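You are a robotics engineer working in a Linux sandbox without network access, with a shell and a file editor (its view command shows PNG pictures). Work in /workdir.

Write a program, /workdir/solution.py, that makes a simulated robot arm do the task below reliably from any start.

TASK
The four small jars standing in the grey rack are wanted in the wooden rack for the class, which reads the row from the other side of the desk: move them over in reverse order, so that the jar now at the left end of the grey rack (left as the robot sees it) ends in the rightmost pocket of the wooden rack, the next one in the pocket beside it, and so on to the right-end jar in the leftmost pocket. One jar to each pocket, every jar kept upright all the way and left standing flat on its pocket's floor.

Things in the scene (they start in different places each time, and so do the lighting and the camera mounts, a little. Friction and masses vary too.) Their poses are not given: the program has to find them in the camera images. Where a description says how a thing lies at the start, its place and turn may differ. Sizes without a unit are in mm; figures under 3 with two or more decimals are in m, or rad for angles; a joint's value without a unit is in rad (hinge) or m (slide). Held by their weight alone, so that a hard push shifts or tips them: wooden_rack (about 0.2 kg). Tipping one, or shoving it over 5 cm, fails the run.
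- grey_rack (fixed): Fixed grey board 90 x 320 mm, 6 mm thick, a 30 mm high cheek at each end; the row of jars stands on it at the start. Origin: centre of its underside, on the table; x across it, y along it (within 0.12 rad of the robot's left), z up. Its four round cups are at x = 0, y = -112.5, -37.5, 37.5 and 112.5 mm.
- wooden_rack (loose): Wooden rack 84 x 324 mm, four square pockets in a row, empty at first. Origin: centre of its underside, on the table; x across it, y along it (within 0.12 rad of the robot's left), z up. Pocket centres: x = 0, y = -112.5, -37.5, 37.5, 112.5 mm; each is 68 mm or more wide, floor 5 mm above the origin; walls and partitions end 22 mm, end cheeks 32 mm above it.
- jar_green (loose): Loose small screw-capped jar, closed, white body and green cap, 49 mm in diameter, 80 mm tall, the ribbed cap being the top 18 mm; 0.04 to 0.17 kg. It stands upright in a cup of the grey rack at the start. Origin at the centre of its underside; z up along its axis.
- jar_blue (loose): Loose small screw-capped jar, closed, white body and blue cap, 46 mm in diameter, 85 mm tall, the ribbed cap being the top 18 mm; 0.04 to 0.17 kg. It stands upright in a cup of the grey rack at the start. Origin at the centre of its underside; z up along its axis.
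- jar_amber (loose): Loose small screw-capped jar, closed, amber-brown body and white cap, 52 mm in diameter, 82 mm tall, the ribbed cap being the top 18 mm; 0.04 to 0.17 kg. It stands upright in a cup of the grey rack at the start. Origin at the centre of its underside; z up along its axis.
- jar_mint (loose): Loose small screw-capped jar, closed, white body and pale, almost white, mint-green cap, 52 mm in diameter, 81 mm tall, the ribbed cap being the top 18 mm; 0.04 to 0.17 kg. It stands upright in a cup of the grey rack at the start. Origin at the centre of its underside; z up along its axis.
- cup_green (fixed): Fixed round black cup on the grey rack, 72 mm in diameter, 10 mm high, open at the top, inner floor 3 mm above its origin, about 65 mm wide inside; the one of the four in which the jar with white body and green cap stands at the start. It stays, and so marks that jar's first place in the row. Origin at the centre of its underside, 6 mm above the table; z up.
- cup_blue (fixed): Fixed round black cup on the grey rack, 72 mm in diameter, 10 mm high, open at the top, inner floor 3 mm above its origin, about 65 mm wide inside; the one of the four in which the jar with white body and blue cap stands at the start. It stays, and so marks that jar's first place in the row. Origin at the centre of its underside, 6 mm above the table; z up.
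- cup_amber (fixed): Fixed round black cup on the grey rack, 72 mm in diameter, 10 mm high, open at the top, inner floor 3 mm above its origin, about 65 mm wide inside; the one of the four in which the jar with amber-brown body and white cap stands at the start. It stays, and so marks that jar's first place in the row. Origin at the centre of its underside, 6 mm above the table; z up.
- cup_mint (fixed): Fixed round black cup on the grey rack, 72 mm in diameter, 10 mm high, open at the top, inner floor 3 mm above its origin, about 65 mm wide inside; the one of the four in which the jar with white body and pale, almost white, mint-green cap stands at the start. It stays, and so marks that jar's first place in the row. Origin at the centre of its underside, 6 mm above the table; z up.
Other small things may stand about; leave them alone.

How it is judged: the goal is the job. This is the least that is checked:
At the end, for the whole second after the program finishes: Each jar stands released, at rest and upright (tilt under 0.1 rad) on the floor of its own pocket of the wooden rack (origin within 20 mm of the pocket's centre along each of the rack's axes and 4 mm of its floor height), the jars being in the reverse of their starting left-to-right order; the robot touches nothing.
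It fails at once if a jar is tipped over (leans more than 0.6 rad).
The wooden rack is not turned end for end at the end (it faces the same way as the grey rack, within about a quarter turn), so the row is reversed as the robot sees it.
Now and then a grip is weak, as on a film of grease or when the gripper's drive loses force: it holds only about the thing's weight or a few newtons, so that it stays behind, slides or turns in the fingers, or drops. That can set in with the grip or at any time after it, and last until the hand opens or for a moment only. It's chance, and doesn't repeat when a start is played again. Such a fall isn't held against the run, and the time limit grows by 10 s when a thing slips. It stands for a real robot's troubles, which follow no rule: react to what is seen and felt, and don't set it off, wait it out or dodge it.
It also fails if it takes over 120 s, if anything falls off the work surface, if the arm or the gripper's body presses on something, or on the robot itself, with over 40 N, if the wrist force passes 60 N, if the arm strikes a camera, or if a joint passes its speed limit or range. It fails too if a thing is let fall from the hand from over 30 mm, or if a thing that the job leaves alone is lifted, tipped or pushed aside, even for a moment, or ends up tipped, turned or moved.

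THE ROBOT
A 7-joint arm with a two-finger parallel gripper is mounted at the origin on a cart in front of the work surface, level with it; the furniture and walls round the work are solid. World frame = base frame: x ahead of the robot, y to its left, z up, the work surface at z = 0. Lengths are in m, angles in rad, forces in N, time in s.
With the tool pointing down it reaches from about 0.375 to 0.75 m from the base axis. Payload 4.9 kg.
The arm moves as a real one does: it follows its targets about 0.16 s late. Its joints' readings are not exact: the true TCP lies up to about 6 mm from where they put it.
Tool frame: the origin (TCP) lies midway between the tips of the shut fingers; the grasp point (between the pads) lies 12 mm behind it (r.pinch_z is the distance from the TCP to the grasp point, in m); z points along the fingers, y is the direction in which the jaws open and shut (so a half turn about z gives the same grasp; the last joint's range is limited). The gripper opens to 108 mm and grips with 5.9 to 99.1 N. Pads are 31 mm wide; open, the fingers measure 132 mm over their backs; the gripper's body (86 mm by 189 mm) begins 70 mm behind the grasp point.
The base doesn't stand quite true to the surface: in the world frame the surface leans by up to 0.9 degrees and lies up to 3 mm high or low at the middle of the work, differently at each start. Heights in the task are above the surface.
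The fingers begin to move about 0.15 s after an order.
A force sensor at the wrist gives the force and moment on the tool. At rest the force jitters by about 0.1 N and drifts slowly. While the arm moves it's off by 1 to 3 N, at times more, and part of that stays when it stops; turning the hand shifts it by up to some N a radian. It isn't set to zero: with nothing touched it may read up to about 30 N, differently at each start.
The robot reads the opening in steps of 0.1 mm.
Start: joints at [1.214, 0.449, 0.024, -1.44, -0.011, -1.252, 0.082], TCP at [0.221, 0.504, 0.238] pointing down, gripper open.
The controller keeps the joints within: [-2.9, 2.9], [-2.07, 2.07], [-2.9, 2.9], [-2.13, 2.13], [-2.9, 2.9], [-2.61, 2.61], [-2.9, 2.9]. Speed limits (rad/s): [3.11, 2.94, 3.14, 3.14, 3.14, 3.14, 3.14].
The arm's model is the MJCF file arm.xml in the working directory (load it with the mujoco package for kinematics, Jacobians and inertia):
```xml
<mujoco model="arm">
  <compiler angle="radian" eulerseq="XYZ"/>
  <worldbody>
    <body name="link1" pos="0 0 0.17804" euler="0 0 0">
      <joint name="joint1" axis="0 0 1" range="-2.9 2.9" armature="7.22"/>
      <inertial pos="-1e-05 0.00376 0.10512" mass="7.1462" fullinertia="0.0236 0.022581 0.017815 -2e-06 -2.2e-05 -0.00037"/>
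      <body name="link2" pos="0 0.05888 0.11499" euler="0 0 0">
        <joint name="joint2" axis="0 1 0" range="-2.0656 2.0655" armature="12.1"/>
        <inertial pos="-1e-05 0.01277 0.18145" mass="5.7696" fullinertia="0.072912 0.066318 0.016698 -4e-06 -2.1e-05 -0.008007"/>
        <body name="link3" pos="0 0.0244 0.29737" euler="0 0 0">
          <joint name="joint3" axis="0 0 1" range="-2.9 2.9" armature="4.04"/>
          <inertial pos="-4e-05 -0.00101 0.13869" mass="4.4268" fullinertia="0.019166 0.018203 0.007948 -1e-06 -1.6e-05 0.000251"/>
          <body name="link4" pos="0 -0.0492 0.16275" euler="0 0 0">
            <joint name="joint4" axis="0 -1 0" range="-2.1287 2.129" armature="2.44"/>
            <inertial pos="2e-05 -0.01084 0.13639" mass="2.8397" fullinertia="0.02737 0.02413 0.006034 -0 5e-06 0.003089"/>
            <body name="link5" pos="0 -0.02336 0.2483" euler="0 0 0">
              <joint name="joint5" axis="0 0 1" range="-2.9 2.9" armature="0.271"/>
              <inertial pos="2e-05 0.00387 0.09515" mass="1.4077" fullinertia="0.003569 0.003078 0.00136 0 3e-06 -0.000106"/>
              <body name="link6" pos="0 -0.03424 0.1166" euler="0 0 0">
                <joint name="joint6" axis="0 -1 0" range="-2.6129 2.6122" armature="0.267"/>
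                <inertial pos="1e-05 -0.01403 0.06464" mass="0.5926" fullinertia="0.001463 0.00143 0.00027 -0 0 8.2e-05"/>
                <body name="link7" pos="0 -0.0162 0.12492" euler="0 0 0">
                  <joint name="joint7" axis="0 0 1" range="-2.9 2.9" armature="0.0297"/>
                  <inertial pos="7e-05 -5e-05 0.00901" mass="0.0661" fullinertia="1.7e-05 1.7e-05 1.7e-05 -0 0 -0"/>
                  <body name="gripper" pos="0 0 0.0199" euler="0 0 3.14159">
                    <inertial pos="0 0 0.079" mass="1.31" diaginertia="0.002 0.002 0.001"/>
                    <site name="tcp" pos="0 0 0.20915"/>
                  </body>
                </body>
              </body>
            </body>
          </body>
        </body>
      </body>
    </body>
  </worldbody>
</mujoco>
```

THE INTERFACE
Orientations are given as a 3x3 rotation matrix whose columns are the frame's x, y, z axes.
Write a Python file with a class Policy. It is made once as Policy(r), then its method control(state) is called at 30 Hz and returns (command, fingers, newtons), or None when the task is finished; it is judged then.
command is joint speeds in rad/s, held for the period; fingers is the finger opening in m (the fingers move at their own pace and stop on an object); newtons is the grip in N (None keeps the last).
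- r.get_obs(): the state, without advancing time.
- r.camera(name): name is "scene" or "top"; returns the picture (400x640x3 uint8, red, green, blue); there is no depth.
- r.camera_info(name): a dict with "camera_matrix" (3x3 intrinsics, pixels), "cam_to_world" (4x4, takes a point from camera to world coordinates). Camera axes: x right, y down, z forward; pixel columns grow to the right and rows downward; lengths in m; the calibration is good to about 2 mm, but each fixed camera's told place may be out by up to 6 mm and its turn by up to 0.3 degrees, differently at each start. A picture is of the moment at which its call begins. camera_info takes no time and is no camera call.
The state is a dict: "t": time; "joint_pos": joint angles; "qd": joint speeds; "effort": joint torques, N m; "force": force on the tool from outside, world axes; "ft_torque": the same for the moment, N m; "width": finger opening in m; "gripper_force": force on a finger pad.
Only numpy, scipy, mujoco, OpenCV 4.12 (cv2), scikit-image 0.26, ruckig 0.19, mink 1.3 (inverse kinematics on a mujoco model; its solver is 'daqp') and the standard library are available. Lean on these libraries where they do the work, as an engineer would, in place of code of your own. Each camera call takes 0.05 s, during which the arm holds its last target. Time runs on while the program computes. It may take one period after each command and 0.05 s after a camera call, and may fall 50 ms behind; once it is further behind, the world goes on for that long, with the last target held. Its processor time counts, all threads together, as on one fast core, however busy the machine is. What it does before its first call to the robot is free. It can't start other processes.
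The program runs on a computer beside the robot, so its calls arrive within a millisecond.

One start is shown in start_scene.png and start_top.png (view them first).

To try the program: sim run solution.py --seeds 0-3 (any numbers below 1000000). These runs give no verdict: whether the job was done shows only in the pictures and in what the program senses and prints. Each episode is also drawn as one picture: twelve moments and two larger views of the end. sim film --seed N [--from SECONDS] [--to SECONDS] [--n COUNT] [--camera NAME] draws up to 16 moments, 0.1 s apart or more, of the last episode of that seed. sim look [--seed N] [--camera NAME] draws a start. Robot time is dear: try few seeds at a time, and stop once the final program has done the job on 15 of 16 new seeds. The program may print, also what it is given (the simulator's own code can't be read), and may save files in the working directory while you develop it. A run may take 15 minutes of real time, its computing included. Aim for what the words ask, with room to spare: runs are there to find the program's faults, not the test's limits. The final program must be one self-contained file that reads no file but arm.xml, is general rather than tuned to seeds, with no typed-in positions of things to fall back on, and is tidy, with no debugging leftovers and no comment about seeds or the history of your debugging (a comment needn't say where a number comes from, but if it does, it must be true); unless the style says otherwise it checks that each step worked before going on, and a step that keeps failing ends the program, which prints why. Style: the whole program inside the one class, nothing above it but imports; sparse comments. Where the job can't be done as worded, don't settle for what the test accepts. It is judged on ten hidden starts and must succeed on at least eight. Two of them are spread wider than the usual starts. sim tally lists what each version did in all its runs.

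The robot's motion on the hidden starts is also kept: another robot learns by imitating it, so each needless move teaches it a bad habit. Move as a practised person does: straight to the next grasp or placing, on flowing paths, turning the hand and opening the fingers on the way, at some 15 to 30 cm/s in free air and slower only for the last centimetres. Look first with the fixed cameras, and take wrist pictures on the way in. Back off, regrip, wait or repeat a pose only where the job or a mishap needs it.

View /workdir/start_scene.png

View /workdir/start_top.png

```bash
cd /workdir; ls -la; sim --help; sim run --help; sim look --help; sim film --help; nproc; python -V
```

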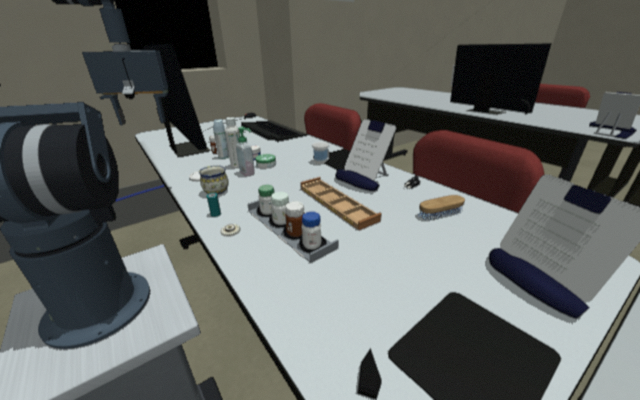

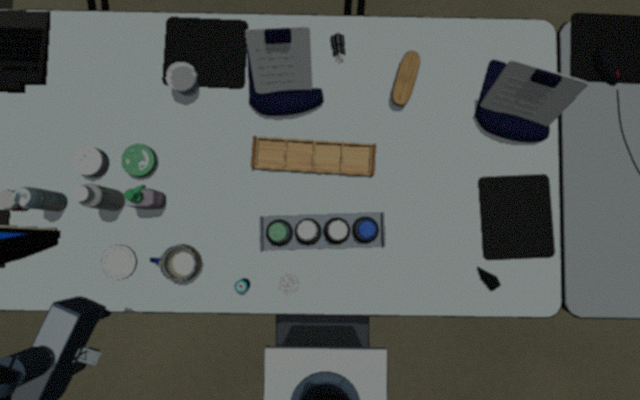

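```text
total 792
drwxr-xr-x  3 agent agent   4096 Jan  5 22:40 .
drwxr-xr-x 23 root  root    4096 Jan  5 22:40 ..
-rw-r--r--  1 agent agent   2417 Jan  1  1970 arm.xml
drwxr-xr-x  2 agent agent   4096 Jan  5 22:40 pics
-rw-r--r--  1 agent agent 369572 Jan  1  1970 start_scene.png
-rw-r--r--  1 agent agent 419432 Jan  1  1970 start_top.png
usage: sim [-h] {run,look,film,tally} ...

positional arguments:
  {run,look,film,tally}

options:
  -h, --help            show this help message and exit
usage: sim run [-h] [--seeds SEEDS] [--film] program

positional arguments:
  program

options:
  -h, --help     show this help message and exit
  --seeds SEEDS
  --film
usage: sim look [-h] [--seed SEED] [--camera CAMERA]

options:
  -h, --help       show this help message and exit
  --seed SEED
  --camera CAMERA
usage: sim film [-h] [--seed SEED] [--from START] [--to STOP] [--n N]
                [--camera CAMERA]

options:
  -h, --help       show this help message and exit
  --seed SEED
  --from START
  --to STOP
  --n N
  --camera CAMERA
4
Python 3.13.15
```

```bash
cd /workdir; mkdir -p data; cat > cap.py <<'E'
import numpy as np, pickle, time, os
class Policy:
    def __init__(s, r):
        s.r=r
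        d={}
        for c in ('top','scene'):
            d[c]=[r.camera(c) for _ in range(3)]; d[c+'_info']=r.camera_info(c)
        d['obs']=r.get_obs()
        n='data/%d.pkl'%(time.time_ns())
        pickle.dump(d,open(n,'wb')); print(n)
        np.set_printoptions(precision=4,suppress=True)
        print(d['top_info'],d['scene_info'],d['obs'])
    def control(s, st): return None
E
time sim run cap.py --seeds 0-1; ls data pics; sim look --seed 2 --camera top; sim tally
```

```text
seed 0: ran (1.6 s)
  peaks (forces smoothed over 0.04 s; joint_speed as a share of its limit): {'wrist_N': 0.03, 'joint_speed': 0.0}
  printed:
    data/1799213635427054689.pkl
    {'camera_matrix': array([[519.693 ,   0.    , 321.1061],
           [  0.    , 519.693 , 201.853 ],
           [  0.    ,   0.    ,   1.    ]]), 'cam_to_world': array([[ 0.0027, -0.9976,  0.0695,  0.456 ],
           [-1.    , -0.0022,  0.0069,  0.0361],
           [-0.0067, -0.0695, -0.9976,  1.3554],
           [ 0.    ,  0.    ,  0.    ,  1.    ]])} {'camera_matrix': array([[290.633 ,   0.    , 315.4566],
           [  0.    , 290.633 , 200.1427],
           [  0.    ,   0.    ,   1.    ]]), 'cam_to_world': array([[ 0.8371, -0.2746,  0.4731,  0.1261],
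           [-0.546 , -0.3657,  0.7538, -0.6156],
           [-0.034 , -0.8893, -0.4561,  0.4251],
           [ 0.    ,  0.    ,  0.    ,  1.    ]])} {'t': 0.3, 'joint_pos': array([ 1.2142,  0.4499,  0.0243, -1.4402, -0.011 , -1.2523,  0.0816]), 'qd': array([ 0.0007,  0.0002, -0.0003, -0.0007, -0.0002, -0.0001, -0.    ]), 'effort': array([ -0.0097, -40.2756,  -2.1249,  16.497 ,  -0.8559,  -0.0066,
             0.0182]), 'force': array([  3.875 ,   7.5038, -12.6062]), 'ft_torque': array([ 0.1712, -0.221 , -0.0876]), 'gripper_force': 0.0, 'width': 0.1075}
seed 1: ran (1.6 s)
  peaks (forces smoothed over 0.04 s; joint_speed as a share of its limit): {'wrist_N': 0.04, 'joint_speed': 0.0}
  printed:
    data/1799213635309413471.pkl
    {'camera_matrix': array([[519.693 ,   0.    , 321.1061],
           [  0.    , 519.693 , 201.853 ],
           [  0.    ,   0.    ,   1.    ]]), 'cam_to_world': array([[-0.0192, -0.9993,  0.0328,  0.4722],
           [-0.9998,  0.019 , -0.0074,  0.0378],
           [ 0.0068, -0.0329, -0.9994,  1.3489],
           [ 0.    ,  0.    ,  0.    ,  1.    ]])} {'camera_matrix': array([[290.633 ,   0.    , 315.4566],
           [  0.    , 290.633 , 200.1427],
           [  0.    ,   0.    ,   1.    ]]), 'cam_to_world': array([[ 0.8351, -0.2676,  0.4806,  0.1475],
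           [-0.5499, -0.3858,  0.7408, -0.5933],
           [-0.0128, -0.8829, -0.4694,  0.4356],
           [ 0.    ,  0.    ,  0.    ,  1.    ]])} {'t': 0.3, 'joint_pos': array([ 1.2142,  0.4499,  0.0243, -1.4406, -0.0111, -1.2523,  0.0816]), 'qd': array([-0.    , -0.    ,  0.0001,  0.0001, -0.0006,  0.0011,  0.0004]), 'effort': array([ -0.533 , -39.7621,  -2.2265,  14.7787,  -0.8739,  -0.0061,
            -0.0005]), 'force': array([ 1.0328, -7.2504, -3.2217]), 'ft_torque': array([-0.0709,  0.0247, -0.0989]), 'gripper_force': 0.0, 'width': 0.1075}
2 run
data:
1799213635309413471.pkl
1799213635427054689.pkl

pics:
picture: /workdir/pics/look_1.png
version 1, cap.py: 2 runs, on seeds 0-1; peak wrist force 0 N, highest fall 0 mm, largest shift of a thing to be left alone 0 mm
The program as it stands hasn't run.

real	0m7.132s
user	0m0.035s
sys	0m0.008s
```

```bash
cd /workdir; mv data/1799213635427054689.pkl data/s0.pkl; mv data/1799213635309413471.pkl data/s1.pkl; sim run cap.py --seeds 2-15 > cap.log; python - <<'E'
import re,os
t=open('cap.log').read()
for s,f in re.findall(r'seed (\d+):.*?(data/\d+\.pkl)',t,re.S): os.rename(f,f'data/s{s}.pkl')
import pickle,numpy as np,cv2
D=[pickle.load(open(f'data/s{i}.pkl','rb')) for i in range(16)]
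for c,sl in (('top',np.s_[40:340,120:520]),('scene',np.s_[100:340,130:450])):
    im=np.vstack([np.hstack([cv2.resize(D[4*i+j][c][0][sl],(480,360),interpolation=cv2.INTER_CUBIC) for j in range(4)]) for i in range(4)])
    cv2.imwrite(f'm_{c}.png',im[...,::-1])
E
```

View /workdir/m_top.png

View /workdir/m_scene.png

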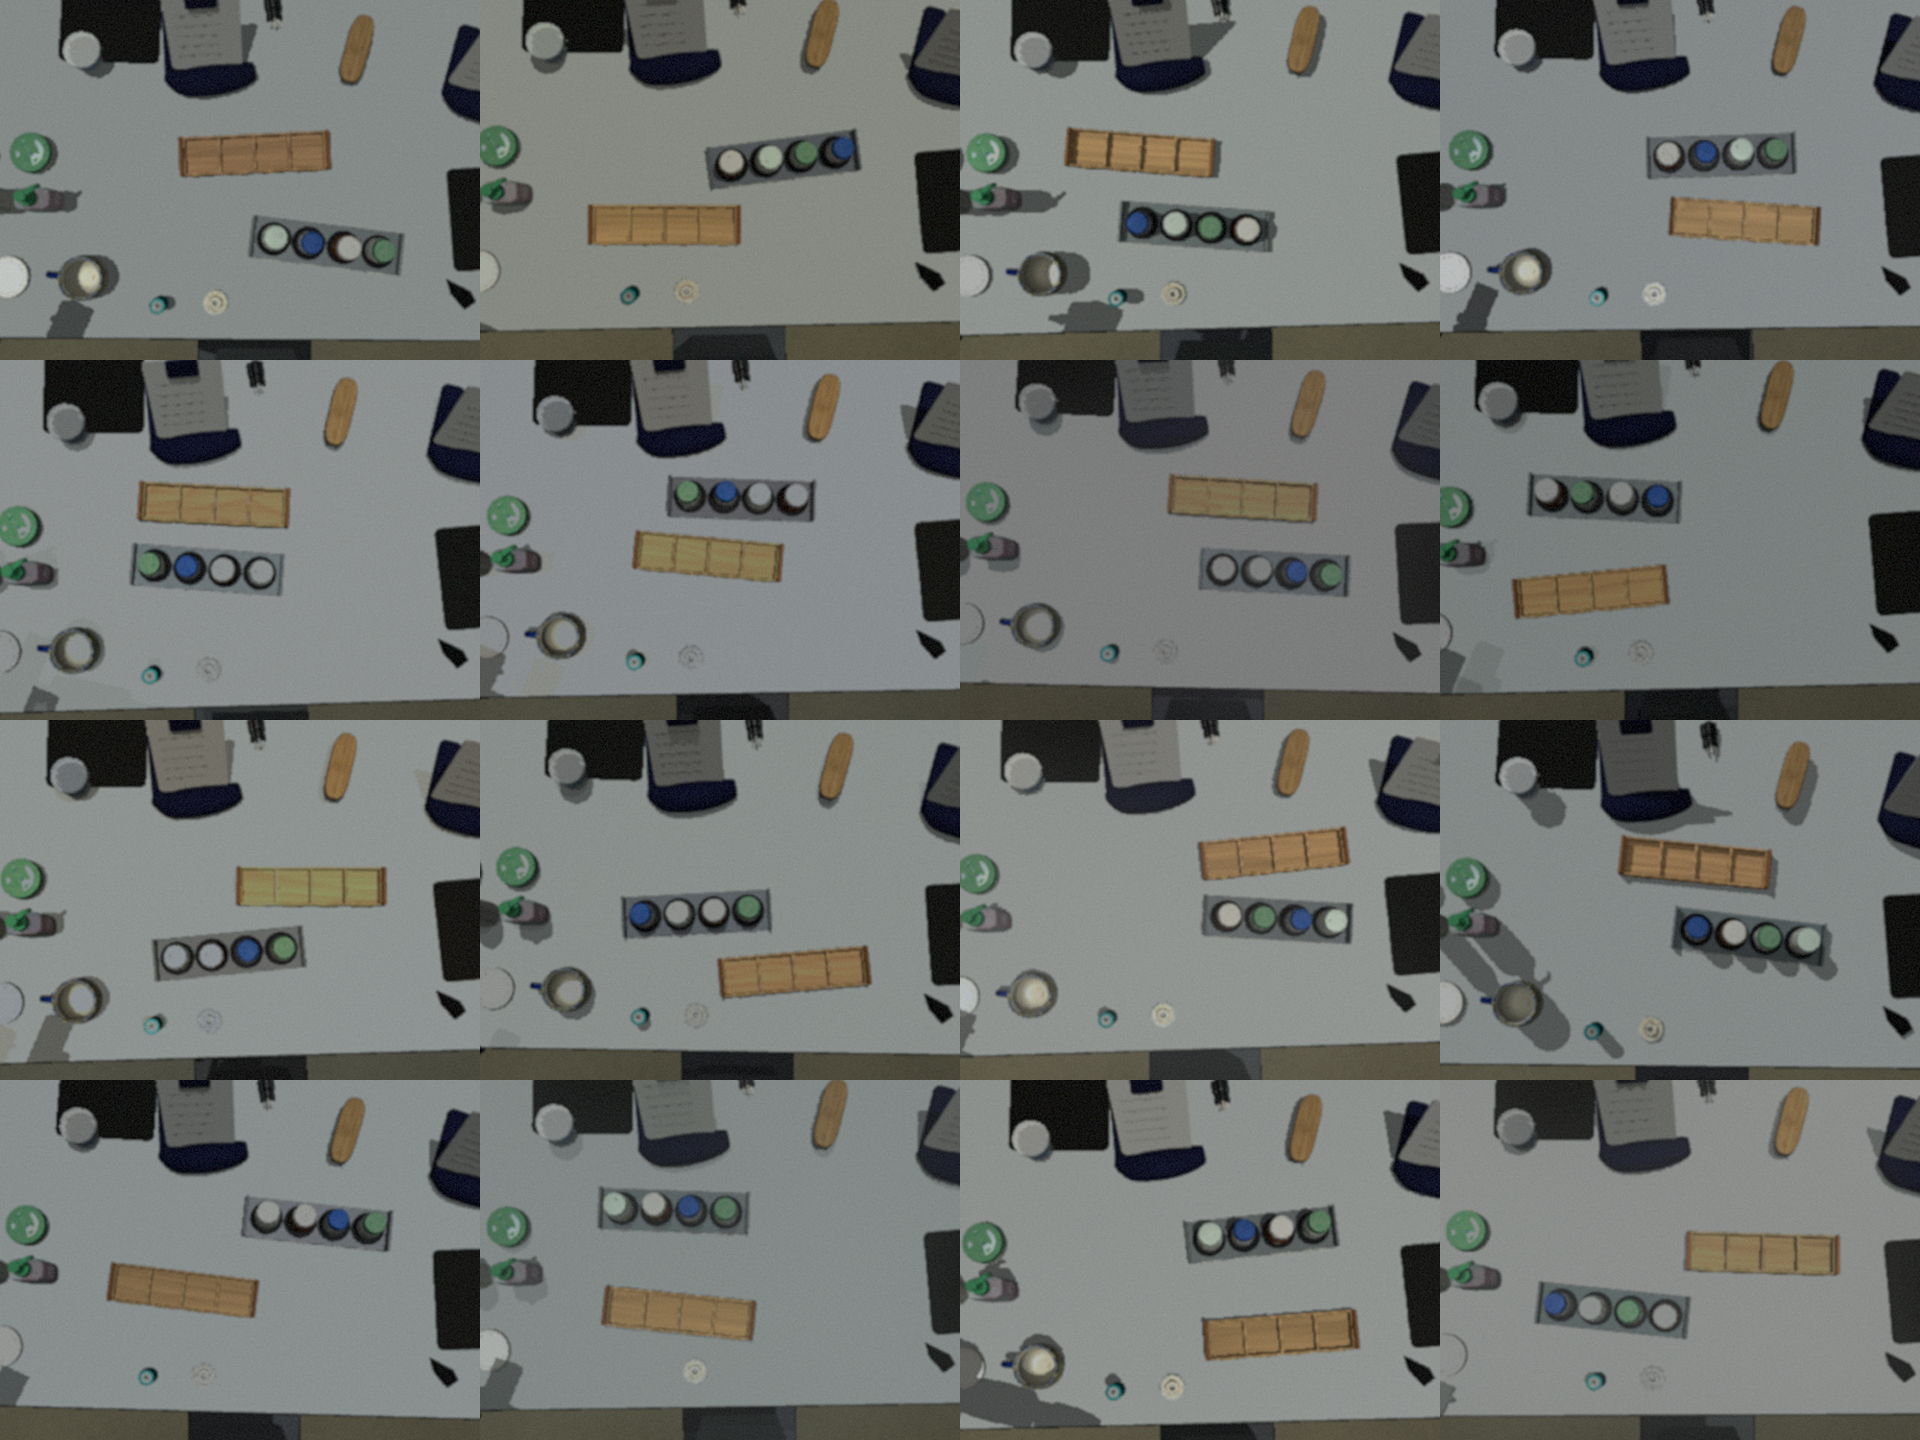

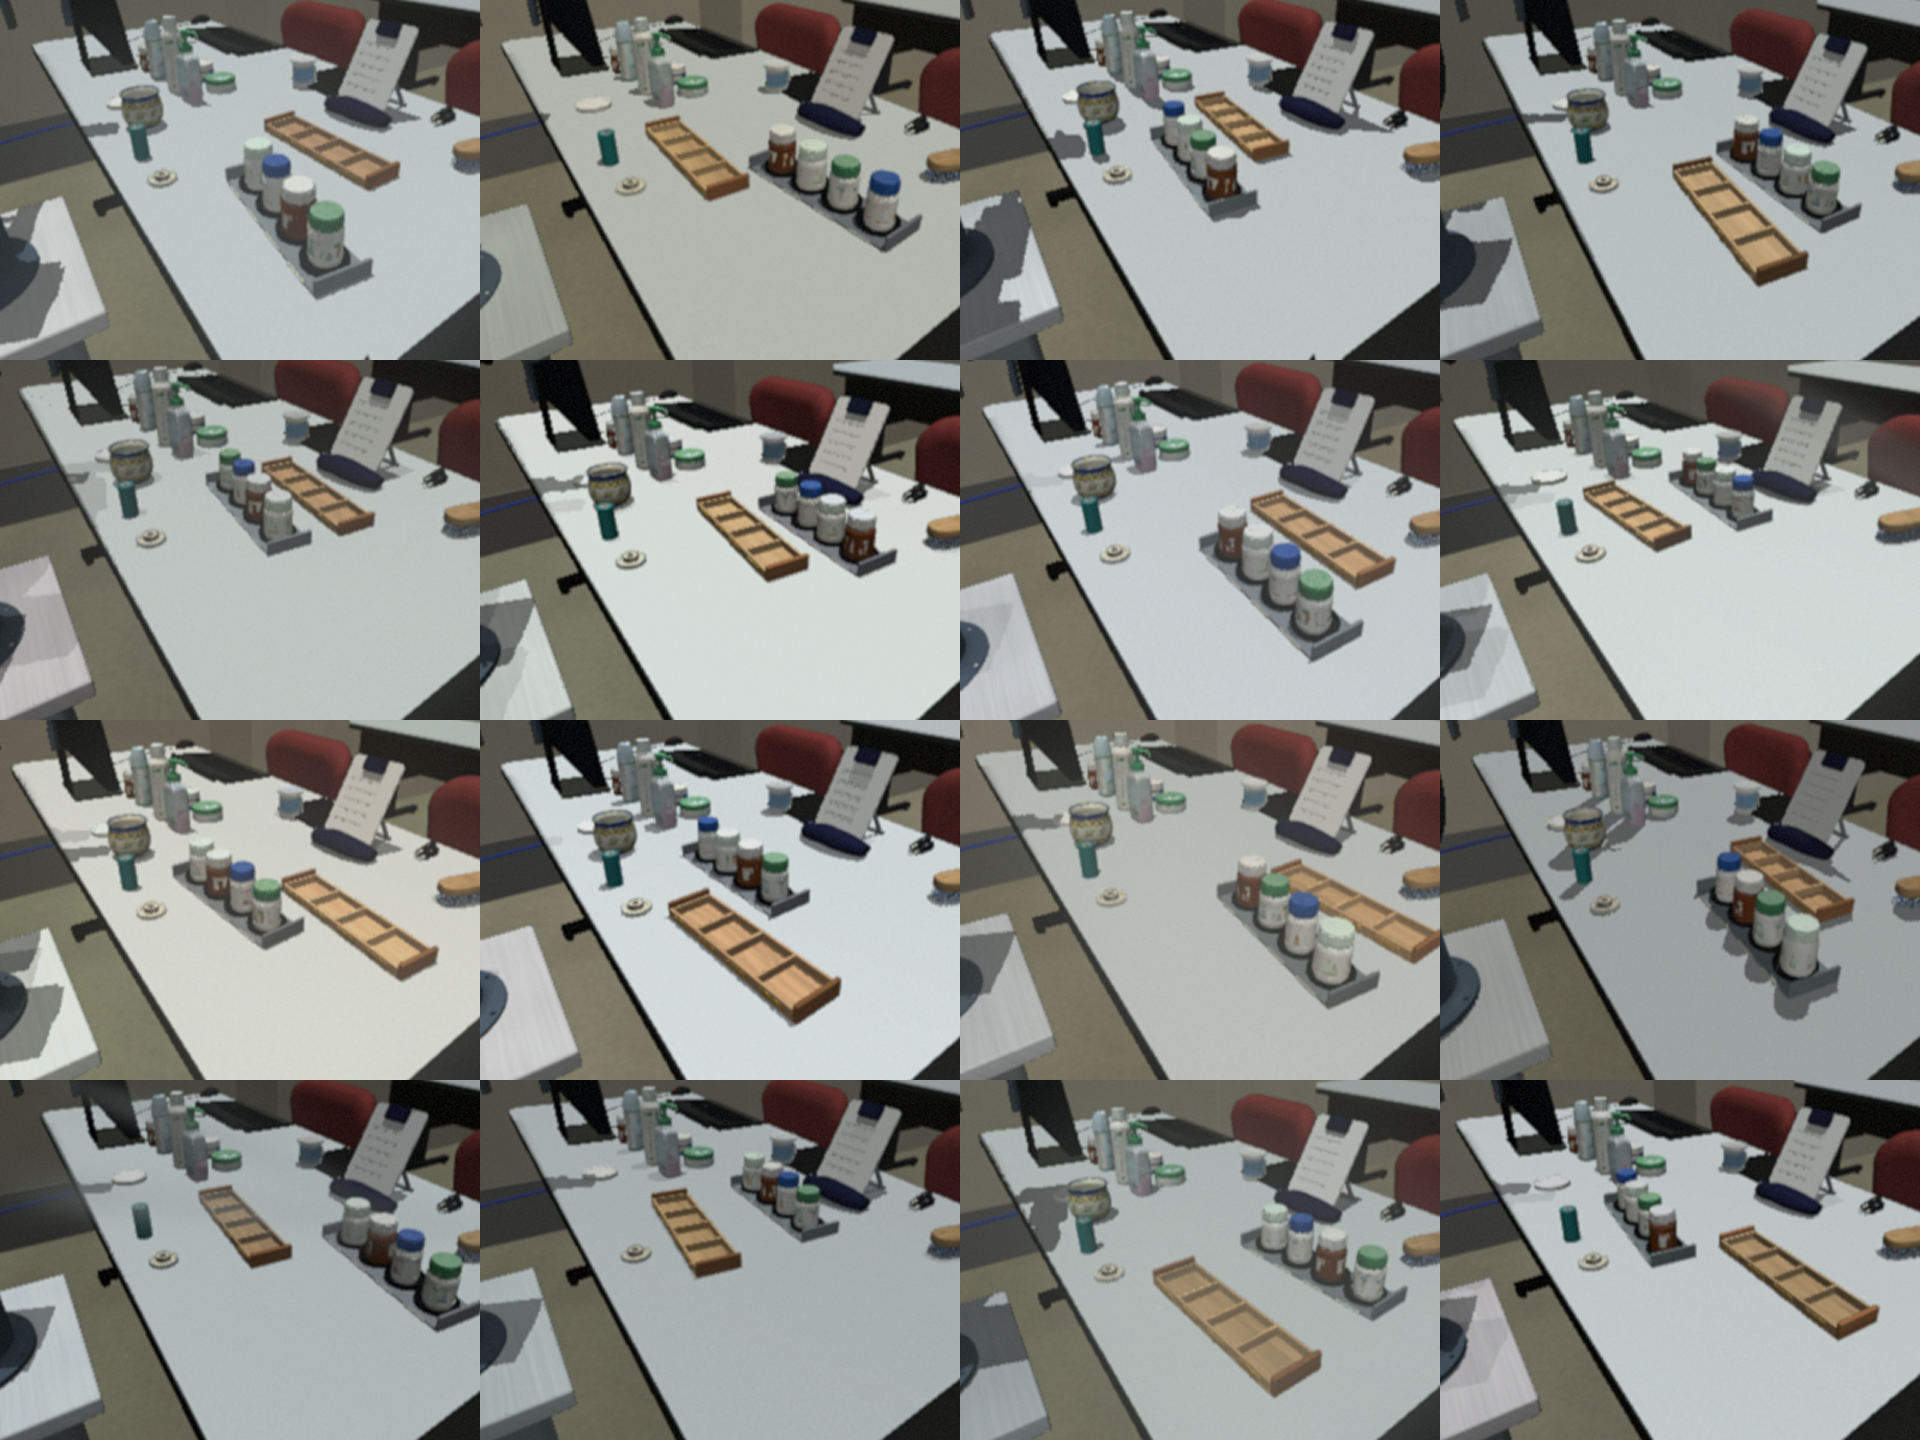

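```bash
cd /workdir; ls data; cat > u.py <<'E'
import pickle,numpy as np,cv2
def load(i): return pickle.load(open(f'data/s{i}.pkl','rb'))
def proj(info,P):
    T=info['cam_to_world'];K=info['camera_matrix']
    c=(np.asarray(P)-T[:3,3])@T[:3,:3]
    return c[...,:2]/c[...,2:]*[K[0,0],K[1,1]]+K[:2,2]
def rect(im,info,z,x=(0.85,0.25),y=(0.45,-0.45),res=.001):
    X,Y=np.meshgrid(np.arange(x[0],x[1],-res),np.arange(y[0],y[1],-res),indexing='ij')
    uv=proj(info,np.dstack([X,Y,X*0+z])).astype(np.float32)
    return cv2.remap(im,uv[...,0],uv[...,1],cv2.INTER_CUBIC)
E
python - <<'E'
from u import *
ims=[]
for i in (0,6,11,13):
    d=load(i); im=np.mean(d['top'],0).astype(np.float32)
    ims.append(rect(im,d['top_info'],.02)*1.4)
    print(np.std(d['top'][0].astype(float)-d['top'][1])/1.41)
cv2.imwrite('a.png',np.vstack([np.hstack(ims[:2]),np.hstack(ims[2:])])[...,::-1])
d=load(0)
cv2.imwrite('b.png',cv2.resize(np.mean(d['scene'],0),None,fx=3,fy=3,interpolation=cv2.INTER_CUBIC)[...,::-1]*1.3)
import mujoco
m=mujoco.MjModel.from_xml_path('arm.xml');dd=mujoco.MjData(m);dd.qpos[:]=d['obs']['joint_pos'];mujoco.mj_forward(m,dd);print(dd.site_xpos,dd.site_xmat.reshape(3,3),dd.xpos)
E
```

View /workdir/a.png

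View /workdir/b.png

```text
s0.pkl
s1.pkl
s10.pkl
s11.pkl
s12.pkl
s13.pkl
s14.pkl
s15.pkl
s2.pkl
s3.pkl
s4.pkl
s5.pkl
s6.pkl
s7.pkl
s8.pkl
s9.pkl
2.8715858840730513
2.8945946860004947
2.9475544831915124
2.6390786076054757
[[0.22058542 0.50376266 0.2381007 ]] [[ 4.01190514e-01  9.15994573e-01 -3.36039598e-04]
 [ 9.15994334e-01 -4.01190653e-01 -6.63136789e-04]
 [-7.42245646e-04 -4.17661791e-05 -9.99999724e-01]] [[ 0.          0.          0.        ]
 [ 0.          0.          0.17804   ]
 [-0.05517568  0.02055478  0.29303   ]
 [-0.03289222  0.15026557  0.56080385]
 [ 0.03828488  0.2004343   0.70683508]
 [ 0.13700711  0.41570676  0.62866688]
 [ 0.20538489  0.50926557  0.59207226]
 [ 0.22066239  0.50391456  0.46715064]
 [ 0.2206557   0.50390136  0.44725064]]
[ WARN:0@0.311] global loadsave.cpp:1063 imwrite_ Unsupported depth image for selected encoder is fallbacked to CV_8U.
```

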